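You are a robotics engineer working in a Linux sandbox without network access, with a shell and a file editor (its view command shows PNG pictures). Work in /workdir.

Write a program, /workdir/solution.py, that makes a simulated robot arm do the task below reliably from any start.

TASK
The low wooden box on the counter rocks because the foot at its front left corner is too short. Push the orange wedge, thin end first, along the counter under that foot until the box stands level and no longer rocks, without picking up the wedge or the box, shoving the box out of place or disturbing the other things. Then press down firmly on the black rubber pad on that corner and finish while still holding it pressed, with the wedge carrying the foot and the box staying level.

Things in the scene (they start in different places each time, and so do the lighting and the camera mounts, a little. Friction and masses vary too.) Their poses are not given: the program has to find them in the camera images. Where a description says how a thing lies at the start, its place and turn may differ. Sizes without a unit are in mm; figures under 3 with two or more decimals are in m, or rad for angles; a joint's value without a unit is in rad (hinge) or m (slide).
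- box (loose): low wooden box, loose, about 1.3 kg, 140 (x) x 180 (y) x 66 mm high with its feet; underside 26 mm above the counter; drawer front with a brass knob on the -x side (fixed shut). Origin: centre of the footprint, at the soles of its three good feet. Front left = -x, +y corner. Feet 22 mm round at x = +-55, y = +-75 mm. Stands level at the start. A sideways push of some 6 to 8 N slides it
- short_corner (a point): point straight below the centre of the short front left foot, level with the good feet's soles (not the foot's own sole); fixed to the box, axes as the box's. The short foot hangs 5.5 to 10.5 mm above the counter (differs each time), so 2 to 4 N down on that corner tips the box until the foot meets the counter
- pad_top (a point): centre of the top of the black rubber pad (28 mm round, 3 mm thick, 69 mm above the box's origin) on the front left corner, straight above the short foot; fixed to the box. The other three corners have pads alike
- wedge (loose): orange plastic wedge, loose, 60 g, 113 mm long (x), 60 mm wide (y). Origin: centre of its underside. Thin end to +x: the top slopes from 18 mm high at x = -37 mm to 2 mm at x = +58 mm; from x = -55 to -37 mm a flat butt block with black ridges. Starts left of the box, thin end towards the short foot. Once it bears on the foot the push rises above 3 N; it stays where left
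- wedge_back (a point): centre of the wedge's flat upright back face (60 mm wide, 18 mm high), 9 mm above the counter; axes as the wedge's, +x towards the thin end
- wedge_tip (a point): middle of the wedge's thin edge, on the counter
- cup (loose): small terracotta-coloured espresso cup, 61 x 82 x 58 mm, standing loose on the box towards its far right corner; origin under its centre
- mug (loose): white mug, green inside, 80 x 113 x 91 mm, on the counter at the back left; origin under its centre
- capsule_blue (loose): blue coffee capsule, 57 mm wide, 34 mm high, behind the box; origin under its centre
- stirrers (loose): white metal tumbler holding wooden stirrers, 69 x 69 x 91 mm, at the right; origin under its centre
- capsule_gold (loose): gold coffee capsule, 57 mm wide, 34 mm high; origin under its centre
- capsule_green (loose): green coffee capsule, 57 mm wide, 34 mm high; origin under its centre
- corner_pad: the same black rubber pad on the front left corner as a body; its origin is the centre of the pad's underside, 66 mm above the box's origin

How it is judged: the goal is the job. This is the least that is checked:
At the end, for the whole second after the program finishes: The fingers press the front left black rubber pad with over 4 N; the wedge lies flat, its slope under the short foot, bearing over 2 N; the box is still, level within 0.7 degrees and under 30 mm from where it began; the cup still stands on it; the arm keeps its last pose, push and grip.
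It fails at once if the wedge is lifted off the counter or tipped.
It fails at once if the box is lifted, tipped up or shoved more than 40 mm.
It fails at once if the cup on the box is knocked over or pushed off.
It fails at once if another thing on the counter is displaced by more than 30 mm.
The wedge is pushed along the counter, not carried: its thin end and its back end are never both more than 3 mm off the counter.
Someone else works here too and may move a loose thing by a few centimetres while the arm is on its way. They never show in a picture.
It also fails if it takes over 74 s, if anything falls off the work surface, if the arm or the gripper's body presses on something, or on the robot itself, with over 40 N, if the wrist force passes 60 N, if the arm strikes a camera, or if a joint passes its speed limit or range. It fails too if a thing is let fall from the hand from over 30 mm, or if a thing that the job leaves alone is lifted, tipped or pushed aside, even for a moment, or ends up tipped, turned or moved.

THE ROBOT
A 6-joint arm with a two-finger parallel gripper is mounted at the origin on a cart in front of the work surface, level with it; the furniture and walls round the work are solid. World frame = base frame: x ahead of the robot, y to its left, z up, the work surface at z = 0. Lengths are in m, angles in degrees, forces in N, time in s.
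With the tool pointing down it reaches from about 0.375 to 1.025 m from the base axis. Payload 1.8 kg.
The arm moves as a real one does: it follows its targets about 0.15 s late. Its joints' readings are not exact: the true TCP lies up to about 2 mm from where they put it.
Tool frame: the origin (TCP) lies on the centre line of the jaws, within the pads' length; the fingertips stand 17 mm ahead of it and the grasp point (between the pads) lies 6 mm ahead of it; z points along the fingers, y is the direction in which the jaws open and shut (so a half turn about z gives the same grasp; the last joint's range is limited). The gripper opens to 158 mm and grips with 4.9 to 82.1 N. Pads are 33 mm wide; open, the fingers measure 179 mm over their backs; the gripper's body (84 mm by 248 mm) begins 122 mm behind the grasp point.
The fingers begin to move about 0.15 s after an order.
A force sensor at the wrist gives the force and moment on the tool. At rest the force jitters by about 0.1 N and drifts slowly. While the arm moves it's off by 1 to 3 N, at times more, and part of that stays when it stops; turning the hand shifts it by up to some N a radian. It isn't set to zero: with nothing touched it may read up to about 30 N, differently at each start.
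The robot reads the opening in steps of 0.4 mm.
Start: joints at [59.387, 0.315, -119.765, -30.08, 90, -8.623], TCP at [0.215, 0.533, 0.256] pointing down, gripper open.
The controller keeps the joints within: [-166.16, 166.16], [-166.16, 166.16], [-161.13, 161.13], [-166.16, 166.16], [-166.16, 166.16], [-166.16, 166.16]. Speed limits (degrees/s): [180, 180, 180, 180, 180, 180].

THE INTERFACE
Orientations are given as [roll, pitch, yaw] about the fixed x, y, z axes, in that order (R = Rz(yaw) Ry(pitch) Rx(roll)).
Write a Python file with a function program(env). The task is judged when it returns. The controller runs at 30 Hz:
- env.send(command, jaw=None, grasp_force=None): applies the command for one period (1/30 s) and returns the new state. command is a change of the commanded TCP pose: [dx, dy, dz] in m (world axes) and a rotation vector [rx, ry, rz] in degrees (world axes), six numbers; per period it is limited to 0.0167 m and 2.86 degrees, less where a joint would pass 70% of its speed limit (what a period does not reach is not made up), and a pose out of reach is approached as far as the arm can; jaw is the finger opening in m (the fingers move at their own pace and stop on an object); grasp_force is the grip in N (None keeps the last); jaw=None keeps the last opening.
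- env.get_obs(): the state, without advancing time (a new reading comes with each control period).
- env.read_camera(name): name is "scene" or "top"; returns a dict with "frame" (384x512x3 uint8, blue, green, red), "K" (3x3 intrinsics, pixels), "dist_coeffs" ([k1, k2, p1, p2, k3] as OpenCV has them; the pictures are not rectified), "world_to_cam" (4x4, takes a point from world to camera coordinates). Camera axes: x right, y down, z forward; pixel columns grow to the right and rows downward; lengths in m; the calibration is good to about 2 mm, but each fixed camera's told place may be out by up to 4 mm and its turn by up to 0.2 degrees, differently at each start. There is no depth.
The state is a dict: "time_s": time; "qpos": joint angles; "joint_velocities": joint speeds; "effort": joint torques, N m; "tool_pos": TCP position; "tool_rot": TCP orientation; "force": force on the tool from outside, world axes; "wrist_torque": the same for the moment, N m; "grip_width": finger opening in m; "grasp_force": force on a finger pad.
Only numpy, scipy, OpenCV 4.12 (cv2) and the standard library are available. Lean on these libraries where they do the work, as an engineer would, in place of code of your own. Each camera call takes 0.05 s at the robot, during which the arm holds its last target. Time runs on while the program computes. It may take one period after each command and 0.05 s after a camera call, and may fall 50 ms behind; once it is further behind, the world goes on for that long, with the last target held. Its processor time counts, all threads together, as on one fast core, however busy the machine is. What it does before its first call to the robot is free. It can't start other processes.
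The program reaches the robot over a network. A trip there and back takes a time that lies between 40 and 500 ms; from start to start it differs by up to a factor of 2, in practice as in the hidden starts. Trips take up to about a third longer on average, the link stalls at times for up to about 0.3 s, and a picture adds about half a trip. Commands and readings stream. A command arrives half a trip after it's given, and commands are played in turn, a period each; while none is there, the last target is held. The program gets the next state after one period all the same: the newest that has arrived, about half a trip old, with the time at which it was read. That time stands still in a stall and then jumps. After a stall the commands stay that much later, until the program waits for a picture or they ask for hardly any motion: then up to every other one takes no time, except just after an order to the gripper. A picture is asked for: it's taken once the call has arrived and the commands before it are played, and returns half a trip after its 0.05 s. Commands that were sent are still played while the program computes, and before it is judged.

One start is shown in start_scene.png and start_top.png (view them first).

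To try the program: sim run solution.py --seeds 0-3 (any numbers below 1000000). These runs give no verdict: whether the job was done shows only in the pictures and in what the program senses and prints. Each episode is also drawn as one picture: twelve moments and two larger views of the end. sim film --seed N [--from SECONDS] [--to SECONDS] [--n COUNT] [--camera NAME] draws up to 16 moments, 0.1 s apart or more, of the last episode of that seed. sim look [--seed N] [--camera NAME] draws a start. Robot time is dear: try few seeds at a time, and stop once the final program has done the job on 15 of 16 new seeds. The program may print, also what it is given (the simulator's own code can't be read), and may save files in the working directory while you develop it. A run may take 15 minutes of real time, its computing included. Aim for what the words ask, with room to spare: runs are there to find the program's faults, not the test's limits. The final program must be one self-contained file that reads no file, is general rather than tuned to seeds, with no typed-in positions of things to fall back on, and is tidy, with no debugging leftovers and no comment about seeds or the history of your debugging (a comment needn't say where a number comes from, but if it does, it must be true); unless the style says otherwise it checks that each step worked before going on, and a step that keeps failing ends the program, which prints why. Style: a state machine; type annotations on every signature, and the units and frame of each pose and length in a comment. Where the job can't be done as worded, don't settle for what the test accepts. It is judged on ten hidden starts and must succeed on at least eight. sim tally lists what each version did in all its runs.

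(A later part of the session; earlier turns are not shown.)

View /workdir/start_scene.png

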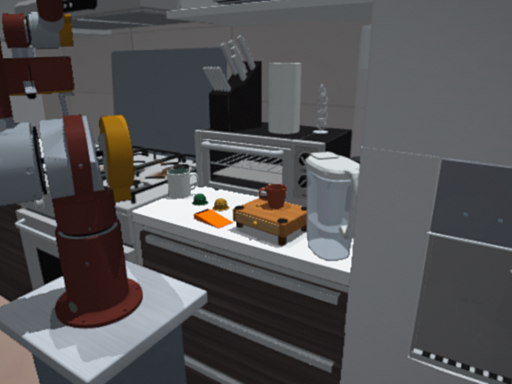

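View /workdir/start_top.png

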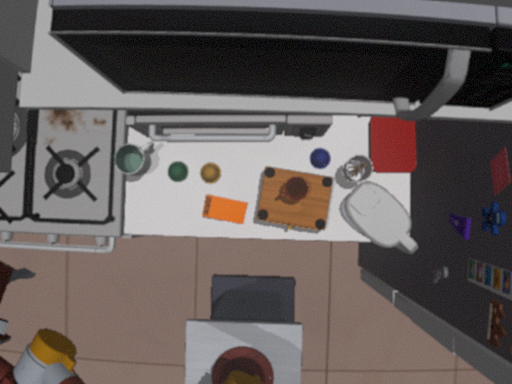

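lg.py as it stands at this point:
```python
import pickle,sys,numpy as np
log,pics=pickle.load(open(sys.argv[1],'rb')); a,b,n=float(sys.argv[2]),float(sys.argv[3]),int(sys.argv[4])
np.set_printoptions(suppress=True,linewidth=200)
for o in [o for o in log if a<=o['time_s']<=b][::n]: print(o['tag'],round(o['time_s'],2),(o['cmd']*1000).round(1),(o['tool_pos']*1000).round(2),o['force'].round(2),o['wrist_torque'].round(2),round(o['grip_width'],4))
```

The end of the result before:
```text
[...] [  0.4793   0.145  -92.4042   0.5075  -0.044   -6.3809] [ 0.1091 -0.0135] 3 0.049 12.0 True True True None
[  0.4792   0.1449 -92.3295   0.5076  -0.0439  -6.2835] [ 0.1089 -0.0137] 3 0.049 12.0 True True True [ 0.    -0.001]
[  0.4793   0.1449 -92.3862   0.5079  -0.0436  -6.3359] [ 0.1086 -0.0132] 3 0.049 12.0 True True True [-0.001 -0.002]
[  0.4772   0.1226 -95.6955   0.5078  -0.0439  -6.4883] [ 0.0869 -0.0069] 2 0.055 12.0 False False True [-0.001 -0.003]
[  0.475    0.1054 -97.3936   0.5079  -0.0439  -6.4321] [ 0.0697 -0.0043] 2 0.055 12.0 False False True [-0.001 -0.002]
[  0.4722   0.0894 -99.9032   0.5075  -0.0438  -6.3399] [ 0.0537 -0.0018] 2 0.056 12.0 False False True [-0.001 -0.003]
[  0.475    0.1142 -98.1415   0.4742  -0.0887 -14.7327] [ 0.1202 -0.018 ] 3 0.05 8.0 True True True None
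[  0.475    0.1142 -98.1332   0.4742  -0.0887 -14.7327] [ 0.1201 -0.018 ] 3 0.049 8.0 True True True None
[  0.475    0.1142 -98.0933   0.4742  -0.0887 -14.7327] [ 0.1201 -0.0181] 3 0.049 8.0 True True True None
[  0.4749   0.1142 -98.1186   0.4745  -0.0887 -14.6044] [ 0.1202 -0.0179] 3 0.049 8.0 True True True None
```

```bash
cd /workdir; cat solution.py dev_tail.py > dev.py; sim run dev.py --seeds 0,2,4
```

```text
seed 0: ran (68.78 s, 0.06 s of it while the program computed)
  peaks (forces smoothed over 0.04 s; joint_speed as a share of its limit): {'wrist_N': 8.72, 'joint_speed': 0.26}
  printed:
      0.9 SURVEY  1 cam0.43 W 510.2 116.3 -104.6 B 495.9 -77.0 -15.4 foot [114.9 -19. ] shift [0. 0.] 
          plan turn -11.5 R 0.35 off 9.0 lean 14.7 clr 21
     14.2 SURVEY  1 cam0.42 W 487.2 59.4 -115.0 B 495.4 -76.5 -15.3 foot [55. -2.] shift [3. 2.] vs expected [-0.6 -0.1] -0.2
          plan turn 0.0 R 100.00 off 0.0 lean 14.7 clr 29
     36.4 INSPECT 1 cam0.41 W 472.8 29.0 -115.2 B 495.6 -77.1 -15.0 foot [22.2 -1.6] shift [2. 2.] vs expected [-0.3 -0.2] -0.2
    PRESS: the force on the pad does not settle; going on from PRESS
    PRESS: the force on the pad does not settle; going on from PRESS
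    Done: the wedge carries the foot and the pad is held with 8.5 N.
    touch z 68.3 sink 0.87 load [-1.3  1.7  8.5] peak 8.5 t 65.4
    creep end [1.6 4.  0.9] shift [3. 1.] q3min -148
    after 1.5 s [-1.3  1.7  8.6]
    /workdir/data/r2762.pkl
seed 2: ran (66.55 s, 0.06 s of it while the program computed)
  peaks (forces smoothed over 0.04 s; joint_speed as a share of its limit): {'wrist_N': 8.12, 'joint_speed': 0.26}
  printed:
      0.8 SURVEY  1 cam0.32 W 490.7 121.7 -107.9 B 489.1 -56.9 -14.4 foot [98.8 -6. ] shift [0. 0.] 
          plan turn -3.7 R 0.60 off 5.1 lean 12.8 clr 26
     12.7 SURVEY  1 cam0.33 W 475.7 81.6 -112.5 B 489.1 -56.9 -14.3 foot [56.4  0.3] shift [2. 3.] vs expected [-1.3  0.4] -0.9
          plan turn 0.0 R 100.00 off 0.0 lean 13.0 clr 31
     32.2 INSPECT 1 cam0.31 W 464.5 56.9 -112.7 B 489.2 -56.8 -14.4 foot [29.2  1.4] shift [2. 2.] vs expected [-1.7 -0.9] -0.2
    PRESS: the force on the pad does not settle; going on from PRESS
    PRESS: the force on the pad does not settle; going on from PRESS
    Done: the wedge carries the foot and the pad is held with 8.1 N.
    touch z 68.3 sink 1.05 load [-0.8  1.2  8.1] peak 8.2 t 63.3
    creep end [1.6 3.7 2.8] shift [2. 2.] q3min -148
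    after 1.5 s [-0.5  1.2  7.8]
    /workdir/data/r206.pkl
seed 4: ran (66.77 s, 0.07 s of it while the program computed)
  peaks (forces smoothed over 0.04 s; joint_speed as a share of its limit): {'wrist_N': 8.07, 'joint_speed': 0.27}
  printed:
      0.7 SURVEY  1 cam0.27 W 475.0 114.2 -98.1 B 474.2 -88.7 -14.7 foot [120.2 -18. ] shift [0. 0.] 
          plan turn -9.9 R 0.35 off 9.0 lean 7.9 clr 50
     13.7 SURVEY  1 cam0.28 W 456.9 49.1 -108.2 B 474.5 -88.7 -14.6 foot [54.   0.2] shift [-3.  3.] vs expected [0.6 0.1] -0.1
          plan turn 0.0 R 100.00 off 0.0 lean 7.9 clr 57
     32.6 INSPECT 1 cam0.25 W 448.2 23.4 -108.3 B 474.7 -89.3 -14.3 foot [27.8  0.5] shift [-4.  2.] vs expected [-0.6 -0.3] -0.1
    PRESS: the force on the pad does not settle; going on from PRESS
    PRESS: the force on the pad does not settle; going on from PRESS
    Done: the wedge carries the foot and the pad is held with 8.2 N.
    touch z 68.3 sink 1.12 load [-0.7  1.2  8.3] peak 8.3 t 63.6
    creep end [ 1.   3.6 -0.4] shift [-4.  3.] q3min -149
    after 1.5 s [-0.5  1.1  7.7]
    /workdir/data/r6242.pkl
seed 0 drawn, picture: /workdir/pics/film_11_0.png
seed 2 drawn, picture: /workdir/pics/film_11_2.png
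seed 4 drawn, picture: /workdir/pics/film_11_4.png
3 run
```

View /workdir/pics/film_11_0.png

```bash
cd /workdir; python3 lg.py data/r2762.pkl 31 35 4; python3 lg.py data/r2762.pkl 40 66 15; echo; python3 lg.py data/r6242.pkl 37 66 15
```

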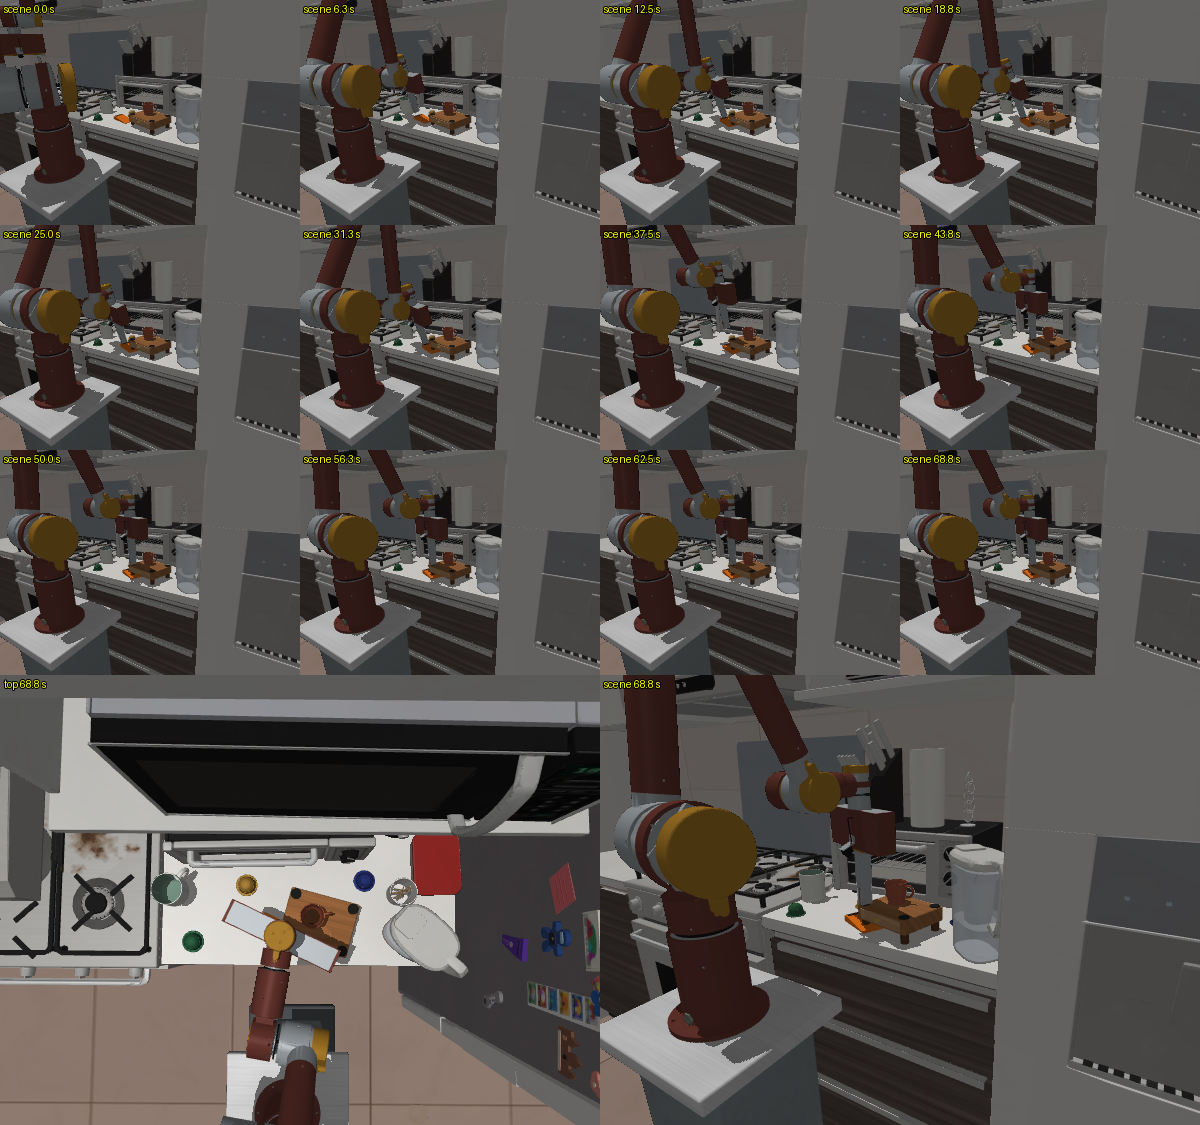

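```text
CREEP 31.02 [502.8  92.7  10.2] [497.18  93.54  26.45] [ 4.61  3.08 -8.63] [0.24 0.33 0.03] 0.0004
CREEP 31.15 [502.6  92.3  10.2] [497.04  93.19  26.49] [ 4.53  3.07 -8.38] [0.23 0.35 0.05] 0.0004
CREEP 31.29 [502.4  92.   10.2] [496.79  92.8   26.27] [ 4.6   3.34 -8.47] [0.26 0.32 0.04] 0.0004
CREEP 31.42 [502.3  91.6  10.2] [496.6   92.49  26.25] [ 4.67  3.   -8.23] [0.24 0.31 0.03] 0.0004
CREEP 31.56 [502.1  91.3  10.2] [496.4   92.1   26.25] [ 4.63  3.08 -8.31] [0.24 0.34 0.04] 0.0004
CREEP 31.69 [501.9  90.9  10.2] [496.21  91.73  26.26] [ 4.46  3.27 -8.49] [0.26 0.34 0.03] 0.0004
CREEP 31.82 [501.8  90.5  10.2] [496.05  91.4   26.28] [ 4.78  3.16 -8.42] [0.25 0.35 0.04] 0.0004
CREEP 31.82 [501.6  90.3  10.2] [496.05  91.4   26.28] [ 4.78  3.16 -8.42] [0.25 0.35 0.04] 0.0004
CREEP 32.07 [501.5  90.1  10.2] [495.82  90.82  26.36] [ 4.68  3.3  -8.66] [0.29 0.35 0.05] 0.0004
CREEP 32.23 [501.4  89.7  10.2] [495.75  90.67  26.4 ] [ 4.67  3.42 -8.76] [0.32 0.33 0.06] 0.0004
CREEP 32.34 [501.2  89.4  10.2] [495.61  90.38  26.43] [ 4.9   3.47 -9.09] [0.39 0.32 0.08] 0.0004
CREEP 32.48 [501.   89.   10.2] [495.55  90.15  26.41] [ 4.88  4.21 -7.97] [0.48 0.25 0.08] 0.0004
CREEP 32.62 [500.9  88.6  10.2] [495.44  89.89  26.42] [ 5.16  4.16 -8.11] [0.57 0.18 0.13] 0.0004
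CREEP 32.75 [500.7  88.3  10.2] [495.28  89.65  26.42] [ 5.5   4.59 -7.99] [0.65 0.1  0.16] 0.0004
CREEP 32.88 [500.6  88.   10.2] [495.12  89.42  26.43] [ 5.71  4.84 -8.27] [0.76 0.07 0.2 ] 0.0004
CREEP 33.02 [500.6  88.   10.2] [494.95  89.19  26.44] [ 5.9   5.57 -8.32] [ 0.89 -0.02  0.24] 0.0004
CREEP 33.15 [500.6  88.   10.2] [494.8   88.97  26.44] [ 6.36  6.02 -8.28] [ 0.99 -0.1   0.28] 0.0004
CREEP 33.7 [500.6  88.   10.2] [494.51  88.33  26.42] [ 6.09  7.1  -7.49] [ 1.28 -0.1   0.31] 0.0004
INSPECT 33.83 [500.6  88.1  10.2] [494.48  88.14  26.42] [ 6.12  7.07 -7.43] [ 1.29 -0.08  0.31] 0.0004
INSPECT 33.97 [501.6  90.1  10.2] [494.47  88.11  26.41] [ 5.55  7.26 -7.17] [ 1.33 -0.02  0.33] 0.0004
INSPECT 34.1 [503.1  93.5  10.2] [494.47  87.94  26.41] [ 5.67  7.26 -7.17] [ 1.32 -0.02  0.29] 0.0004
INSPECT 34.23 [503.5  94.3  10.8] [494.46  87.83  26.4 ] [ 5.72  7.05 -7.48] [ 1.32 -0.01  0.3 ] 0.0004
INSPECT 34.37 [503.5  94.3  19.7] [494.43  87.45  26.39] [ 5.38  6.15 -6.64] [1.2  0.01 0.25] 0.0004
INSPECT 34.48 [503.5  94.3  38.8] [494.78  87.4   25.53] [ 4.82  3.32 -8.16] [0.32 0.3  0.05] 0.0004
INSPECT 34.63 [503.5  94.3  65.1] [494.2  89.5  24.9] [  4.05   2.7  -10.09] [0.21 0.41 0.03] 0.0004
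INSPECT 34.76 [503.5  94.3  91.8] [496.08  91.43  34.96] [ 5.72  3.23 -8.16] [0.25 0.35 0.03] 0.0004
INSPECT 34.9 [510.8 110.  106.5] [498.48  91.98  56.4 ] [ 3.17  4.67 -8.67] [0.24 0.34 0.03] 0.0004
TOUCH 40.0 [465.    9.7  73. ] [461.87   7.82  90.81] [ 4.49  3.24 -9.1 ] [ 0.02 -0.13 -0.01] 0.0004
TOUCH 40.92 [465.    9.7  72.9] [461.91   8.28  89.71] [ 4.39  3.04 -8.98] [ 0.04 -0.11 -0.02] 0.0004
TOUCH 41.43 [464.7   9.7  72.6] [461.93   8.72  89.72] [ 4.52  2.92 -9.29] [ 0.   -0.1  -0.02] 0.0004
TOUCH 41.92 [464.4   9.7  72.2] [461.46   8.8   89.13] [ 4.53  2.8  -8.8 ] [ 0.   -0.11  0.  ] 0.0004
TOUCH 42.43 [464.1   9.7  71.8] [461.16   8.85  88.78] [ 4.55  2.79 -8.92] [ 0.01 -0.1  -0.02] 0.0004
TOUCH 42.93 [463.7   9.6  71.4] [460.85   8.91  88.39] [ 4.49  2.96 -8.91] [ 0.01 -0.12 -0.02] 0.0004
TOUCH 43.43 [463.4   9.6  71. ] [460.53   8.96  87.98] [ 4.58  2.94 -8.9 ] [ 0.01 -0.12 -0.  ] 0.0004
TOUCH 43.88 [463.1   9.6  70.6] [460.22   8.88  87.63] [ 4.59  2.71 -8.82] [ 0.   -0.12 -0.  ] 0.0004
TOUCH 44.42 [462.8   9.6  70.2] [459.88   8.95  87.21] [ 4.4   2.97 -8.89] [ 0.02 -0.11 -0.  ] 0.0004
TOUCH 44.92 [462.5   9.6  69.8] [459.58   8.98  86.83] [ 4.49  3.42 -8.9 ] [ 0.03 -0.11 -0.01] 0.0004
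TOUCH 45.42 [462.2   9.6  69.4] [459.25   8.44  86.42] [ 4.44  2.79 -8.93] [ 0.   -0.1  -0.02] 0.0004
TOUCH 45.93 [461.8   9.6  69. ] [458.93   8.49  86.01] [ 4.39  2.97 -8.88] [ 0.   -0.11 -0.02] 0.0004
TOUCH 46.43 [461.5   9.6  68.6] [458.6    8.55  85.6 ] [ 4.54  2.98 -9.02] [ 0.02 -0.1  -0.02] 0.0004
TOUCH 46.93 [461.2   9.6  68.2] [458.41   8.59  85.31] [ 4.24  2.93 -7.96] [ 0.02 -0.03 -0.01] 0.0004
PRESS 47.42 [461.    9.6  68. ] [458.34   8.63  85.13] [ 2.59  3.77 -3.79] [ 0.31  0.45 -0.  ] 0.0004
PRESS 47.93 [460.9   9.6  67.9] [458.32   8.67  85.07] [ 2.14  4.03 -2.46] [0.32 0.61 0.01] 0.0004
PRESS 48.42 [460.9   9.6  67.8] [458.3    8.68  85.05] [ 2.04  3.98 -2.39] [ 0.33  0.61 -0.  ] 0.0004
PRESS 48.92 [460.8   9.6  67.8] [458.29   8.69  85.02] [ 2.12  3.99 -2.19] [0.35 0.59 0.01] 0.0004
PRESS 49.42 [460.7   9.6  67.7] [458.28   8.71  85.  ] [ 2.15  4.08 -2.02] [0.35 0.59 0.01] 0.0004
PRESS 49.92 [460.6   9.6  67.6] [458.27   8.72  84.99] [ 2.25  4.17 -1.97] [ 0.37  0.58 -0.01] 0.0004
PRESS 50.43 [460.5   9.7  67.6] [458.25   8.73  84.96] [ 2.14  4.1  -2.07] [ 0.35  0.57 -0.01] 0.0004
PRESS 50.91 [460.5   9.7  67.5] [458.24   8.74  84.94] [ 2.28  4.08 -1.91] [0.36 0.56 0.01] 0.0004
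PRESS 51.43 [460.4   9.7  67.4] [458.23   8.75  84.93] [ 2.31  4.11 -1.96] [0.35 0.54 0.  ] 0.0004
PRESS 51.92 [460.3   9.7  67.4] [458.22   8.76  84.91] [ 2.31  4.19 -1.95] [0.37 0.52 0.  ] 0.0004
PRESS 52.42 [460.3   9.7  67.3] [458.21   8.78  84.88] [ 2.36  4.11 -1.87] [ 0.36  0.51 -0.01] 0.0004
PRESS 52.92 [460.2   9.7  67.3] [458.2    8.79  84.87] [ 2.62  4.04 -1.84] [ 0.37  0.49 -0.01] 0.0004
PRESS 53.42 [460.1   9.7  67.2] [458.18   8.8   84.84] [ 2.63  4.26 -1.84] [0.36 0.46 0.01] 0.0004
PRESS 53.91 [460.1   9.7  67.1] [458.17   8.81  84.82] [ 2.69  4.2  -1.67] [0.38 0.46 0.  ] 0.0004
PRESS 54.41 [460.    9.7  67.1] [458.16   8.82  84.8 ] [ 2.62  4.16 -1.58] [0.37 0.45 0.01] 0.0004
PRESS 54.93 [459.9   9.8  67. ] [458.15   8.84  84.78] [ 2.8   4.25 -1.64] [0.4  0.45 0.  ] 0.0004
PRESS 55.43 [459.9   9.8  67. ] [458.14   8.85  84.76] [ 2.65  4.22 -1.58] [ 0.39  0.42 -0.02] 0.0004
PRESS 55.92 [459.8   9.8  66.9] [458.13   8.86  84.75] [ 2.84  4.27 -1.53] [ 0.38  0.4  -0.02] 0.0004
PRESS 56.43 [459.8   9.8  66.9] [458.11   8.87  84.72] [ 2.79  4.23 -1.47] [0.39 0.39 0.01] 0.0004
PRESS 56.92 [459.7   9.8  66.8] [458.1    8.88  84.7 ] [ 2.86  4.35 -1.44] [ 0.42  0.39 -0.  ] 0.0004
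PRESS 57.43 [459.6   9.8  66.8] [458.09   8.9   84.68] [ 2.9   4.45 -1.43] [ 0.4   0.36 -0.02] 0.0004
PRESS 57.93 [459.6   9.8  66.7] [458.08   8.91  84.66] [ 2.95  4.34 -1.38] [ 0.42  0.39 -0.01] 0.0004
PRESS 58.43 [459.5   9.8  66.7] [458.07   8.92  84.64] [ 3.07  4.35 -1.3 ] [ 0.41  0.34 -0.01] 0.0004
PRESS 58.93 [459.5   9.9  66.6] [458.05   8.93  84.62] [ 3.01  4.5  -1.4 ] [ 0.41  0.33 -0.02] 0.0004
PRESS 59.42 [459.4   9.9  66.6] [458.04   8.95  84.6 ] [ 3.04  4.43 -1.38] [0.43 0.3  0.01] 0.0004
PRESS 59.93 [459.4   9.9  66.5] [458.03   8.96  84.58] [ 3.12  4.47 -1.29] [0.43 0.3  0.01] 0.0004
PRESS 60.42 [459.3   9.9  66.5] [458.02   8.97  84.56] [ 3.13  4.47 -1.19] [0.42 0.28 0.01] 0.0004
PRESS 60.92 [459.3   9.9  66.4] [458.01   8.98  84.54] [ 3.29  4.5  -1.19] [ 0.42  0.27 -0.  ] 0.0004
PRESS 61.42 [459.2   9.9  66.4] [458.     8.99  84.52] [ 3.17  4.47 -1.13] [ 0.45  0.28 -0.  ] 0.0004
PRESS 61.93 [459.2  10.   66.3] [457.99   9.    84.5 ] [ 3.36  4.55 -1.11] [0.43 0.26 0.02] 0.0004
PRESS 62.42 [459.1  10.   66.3] [457.98   9.02  84.48] [ 3.24  4.65 -1.04] [ 0.44  0.24 -0.02] 0.0004
PRESS 62.93 [459.1  10.   66.2] [457.96   9.03  84.46] [ 3.28  4.66 -1.  ] [ 0.44  0.25 -0.01] 0.0004
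PRESS 63.42 [459.   10.   66.2] [457.96   9.04  84.44] [ 3.34  4.69 -0.86] [ 0.46  0.25 -0.01] 0.0004
PRESS 63.93 [459.   10.   66.2] [457.95   9.04  84.43] [ 3.24  4.7  -0.74] [0.44 0.28 0.  ] 0.0004
PRESS 64.43 [459.   10.   66.1] [457.94   9.05  84.43] [ 3.24  4.66 -0.5 ] [0.46 0.26 0.01] 0.0004
PRESS 64.92 [458.9  10.1  66.1] [457.94   9.05  84.42] [ 3.16  4.72 -0.54] [ 0.47  0.28 -0.02] 0.0004
DONE 65.42 [458.9  10.1  66.1] [457.93   9.05  84.41] [ 3.26  4.63 -0.35] [ 0.46  0.28 -0.  ] 0.0004
DONE 65.92 [458.9  10.1  66.1] [457.93   9.05  84.41] [ 3.14  4.69 -0.24] [ 0.47  0.28 -0.01] 0.0004

TOUCH 37.02 [443.   -3.1  72.9] [446.95  -6.19  89.83] [-5.73  0.86 -2.01] [ 0.01  0.14 -0.04] 0.0004
TOUCH 37.52 [442.7  -3.1  72.5] [446.73  -6.14  89.56] [-5.78  0.72 -2.08] [ 0.01  0.14 -0.03] 0.0004
TOUCH 38.02 [442.4  -3.1  72.1] [446.47  -6.08  89.22] [-5.9   0.7  -2.18] [-0.01  0.14 -0.04] 0.0004
TOUCH 38.52 [442.1  -3.1  71.7] [446.13  -6.36  88.81] [-5.91  0.76 -1.95] [-0.01  0.14 -0.04] 0.0004
TOUCH 39.02 [441.8  -3.1  71.3] [445.81  -6.3   88.41] [-5.8   0.75 -2.11] [-0.01  0.15 -0.01] 0.0004
TOUCH 39.52 [441.5  -3.1  70.9] [445.49  -6.24  88.  ] [-5.77  0.73 -2.07] [ 0.    0.13 -0.03] 0.0004
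TOUCH 40.01 [441.1  -3.1  70.5] [445.18  -6.18  87.62] [-5.76  0.79 -1.87] [ 0.01  0.16 -0.01] 0.0004
TOUCH 40.5 [440.8  -3.1  70.2] [444.92  -6.11  87.28] [-5.71  0.59 -1.98] [ 0.01  0.13 -0.04] 0.0004
TOUCH 41.01 [440.5  -3.1  69.8] [444.56  -6.04  86.84] [-5.74  0.74 -1.9 ] [ 0.01  0.14 -0.04] 0.0004
TOUCH 41.51 [440.2  -3.1  69.4] [444.23  -6.15  86.44] [-5.61  0.69 -1.95] [-0.    0.13 -0.03] 0.0004
TOUCH 42.02 [439.9  -3.1  69. ] [443.89  -6.42  86.04] [-5.76  0.77 -1.87] [ 0.01  0.15 -0.02] 0.0004
TOUCH 42.5 [439.6  -3.1  68.6] [443.58  -6.36  85.65] [-5.74  0.77 -1.77] [-0.    0.13 -0.05] 0.0004
TOUCH 43.01 [439.2  -3.1  68.2] [443.35  -6.31  85.32] [-5.86  0.64 -1.33] [ 0.01  0.19 -0.02] 0.0004
PRESS 43.51 [439.1  -3.1  67.9] [443.3   -6.24  85.16] [-6.9   0.93  1.65] [ 0.08  0.48 -0.01] 0.0004
PRESS 44.01 [439.   -3.1  67.8] [443.26  -6.2   85.06] [-7.2   1.14  3.79] [ 0.14  0.59 -0.02] 0.0004
PRESS 44.51 [438.9  -3.1  67.8] [443.24  -6.18  85.03] [-7.45  1.16  4.09] [ 0.14  0.65 -0.01] 0.0004
PRESS 45.02 [438.8  -3.1  67.7] [443.22  -6.16  85.  ] [-7.52  1.23  4.33] [ 0.18  0.67 -0.02] 0.0004
PRESS 45.51 [438.7  -3.1  67.6] [443.21  -6.15  84.98] [-7.51  1.31  4.5 ] [ 0.17  0.69 -0.02] 0.0004
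PRESS 46.01 [438.6  -3.1  67.5] [443.19  -6.13  84.95] [-7.53  1.33  4.69] [ 0.17  0.67 -0.02] 0.0004
PRESS 46.51 [438.6  -3.1  67.5] [443.18  -6.12  84.93] [-7.6   1.38  4.83] [ 0.2   0.68 -0.02] 0.0004
PRESS 47.01 [438.5  -3.   67.4] [443.16  -6.1   84.9 ] [-7.53  1.37  5.  ] [ 0.2   0.67 -0.04] 0.0004
PRESS 47.51 [438.4  -3.   67.3] [443.15  -6.09  84.88] [-7.71  1.32  4.99] [ 0.19  0.68 -0.04] 0.0004
PRESS 48.01 [438.4  -3.   67.3] [443.14  -6.08  84.86] [-7.45  1.39  5.15] [ 0.2   0.66 -0.04] 0.0004
PRESS 48.52 [438.3  -3.   67.2] [443.12  -6.06  84.83] [-7.36  1.49  5.21] [ 0.21  0.64 -0.02] 0.0004
PRESS 49.02 [438.2  -3.   67.2] [443.11  -6.05  84.81] [-7.5   1.43  5.13] [ 0.2   0.64 -0.02] 0.0004
PRESS 49.51 [438.2  -3.   67.1] [443.1   -6.04  84.79] [-7.42  1.44  5.36] [ 0.22  0.65 -0.04] 0.0004
PRESS 50.01 [438.1  -3.   67.1] [443.08  -6.02  84.77] [-7.47  1.46  5.43] [ 0.21  0.63 -0.02] 0.0004
PRESS 50.51 [438.1  -3.   67. ] [443.06  -6.01  84.74] [-7.31  1.56  5.46] [ 0.22  0.62 -0.03] 0.0004
PRESS 51.02 [438.   -3.   66.9] [443.06  -6.    84.72] [-7.22  1.52  5.38] [ 0.23  0.59 -0.05] 0.0004
PRESS 51.51 [437.9  -3.   66.9] [443.03  -5.99  84.69] [-7.22  1.66  5.52] [ 0.23  0.58 -0.04] 0.0004
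PRESS 52.02 [437.9  -3.   66.8] [443.02  -5.97  84.67] [-7.06  1.58  5.52] [ 0.23  0.59 -0.02] 0.0004
PRESS 52.51 [437.8  -3.   66.8] [443.01  -5.95  84.65] [-7.16  1.66  5.54] [ 0.24  0.56 -0.01] 0.0004
PRESS 53.01 [437.8  -3.   66.7] [442.99  -5.94  84.63] [-7.08  1.6   5.64] [ 0.23  0.55 -0.02] 0.0004
PRESS 53.52 [437.7  -3.   66.7] [442.98  -5.93  84.6 ] [-7.15  1.64  5.69] [ 0.25  0.54 -0.02] 0.0004
PRESS 54.02 [437.7  -2.9  66.6] [442.97  -5.91  84.58] [-7.05  1.59  5.71] [ 0.24  0.54 -0.03] 0.0004
PRESS 54.51 [437.6  -2.9  66.6] [442.95  -5.9   84.56] [-7.04  1.74  5.75] [ 0.25  0.52 -0.03] 0.0004
PRESS 55.01 [437.6  -2.9  66.6] [442.95  -5.89  84.54] [-6.99  1.74  5.79] [ 0.26  0.51 -0.03] 0.0004
PRESS 55.51 [437.5  -2.9  66.5] [442.93  -5.87  84.52] [-7.05  1.75  5.75] [ 0.25  0.5  -0.02] 0.0004
PRESS 56.01 [437.5  -2.9  66.5] [442.91  -5.86  84.49] [-7.02  1.75  5.75] [ 0.27  0.5  -0.03] 0.0004
PRESS 56.5 [437.4  -2.9  66.4] [442.9   -5.85  84.47] [-6.95  1.75  5.81] [ 0.25  0.48 -0.03] 0.0004
PRESS 57.02 [437.4  -2.9  66.4] [442.89  -5.83  84.45] [-6.87  1.73  5.76] [ 0.24  0.47 -0.02] 0.0004
PRESS 57.51 [437.3  -2.9  66.3] [442.88  -5.82  84.43] [-6.78  1.73  5.9 ] [ 0.27  0.46 -0.02] 0.0004
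PRESS 58.01 [437.3  -2.9  66.3] [442.86  -5.81  84.4 ] [-6.81  1.87  5.95] [ 0.29  0.46 -0.02] 0.0004
PRESS 58.52 [437.2  -2.9  66.2] [442.85  -5.8   84.38] [-6.68  1.8   5.97] [ 0.28  0.45 -0.03] 0.0004
PRESS 59.0 [437.2  -2.9  66.2] [442.84  -5.78  84.37] [-6.75  1.89  6.02] [ 0.28  0.45 -0.03] 0.0004
PRESS 59.52 [437.2  -2.8  66.2] [442.83  -5.77  84.34] [-6.73  1.87  5.97] [ 0.28  0.42 -0.03] 0.0004
PRESS 60.02 [437.1  -2.8  66.1] [442.81  -5.76  84.31] [-6.65  1.87  6.01] [ 0.29  0.4  -0.02] 0.0004
PRESS 60.51 [437.1  -2.8  66.1] [442.8   -5.75  84.29] [-6.74  1.91  6.05] [ 0.29  0.39 -0.02] 0.0004
PRESS 61.02 [437.   -2.8  66. ] [442.79  -5.73  84.27] [-6.73  1.97  6.12] [ 0.29  0.41 -0.03] 0.0004
PRESS 61.51 [437.   -2.8  66. ] [442.78  -5.72  84.26] [-6.71  1.81  6.2 ] [ 0.3   0.41 -0.04] 0.0004
PRESS 62.0 [437.   -2.8  66. ] [442.76  -5.7   84.23] [-6.6   1.97  6.06] [ 0.3   0.37 -0.03] 0.0004
PRESS 62.51 [436.9  -2.8  65.9] [442.75  -5.69  84.21] [-6.58  1.92  6.19] [ 0.3   0.37 -0.04] 0.0004
PRESS 63.01 [436.9  -2.8  65.9] [442.74  -5.68  84.19] [-6.68  2.01  6.18] [ 0.3   0.37 -0.03] 0.0004
PRESS 63.51 [436.8  -2.8  65.8] [442.72  -5.66  84.16] [-6.58  1.94  6.14] [ 0.31  0.38 -0.01] 0.0004
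DONE 64.02 [436.8  -2.8  65.8] [442.71  -5.66  84.15] [-6.52  2.    6.12] [ 0.29  0.34 -0.02] 0.0004
DONE 64.52 [436.8  -2.8  65.8] [442.7   -5.65  84.13] [-6.36  1.86  5.97] [ 0.32  0.3  -0.01] 0.0004
DONE 65.01 [436.8  -2.8  65.8] [442.7   -5.63  84.12] [-6.31  1.98  5.8 ] [ 0.3   0.29 -0.04] 0.0004
```

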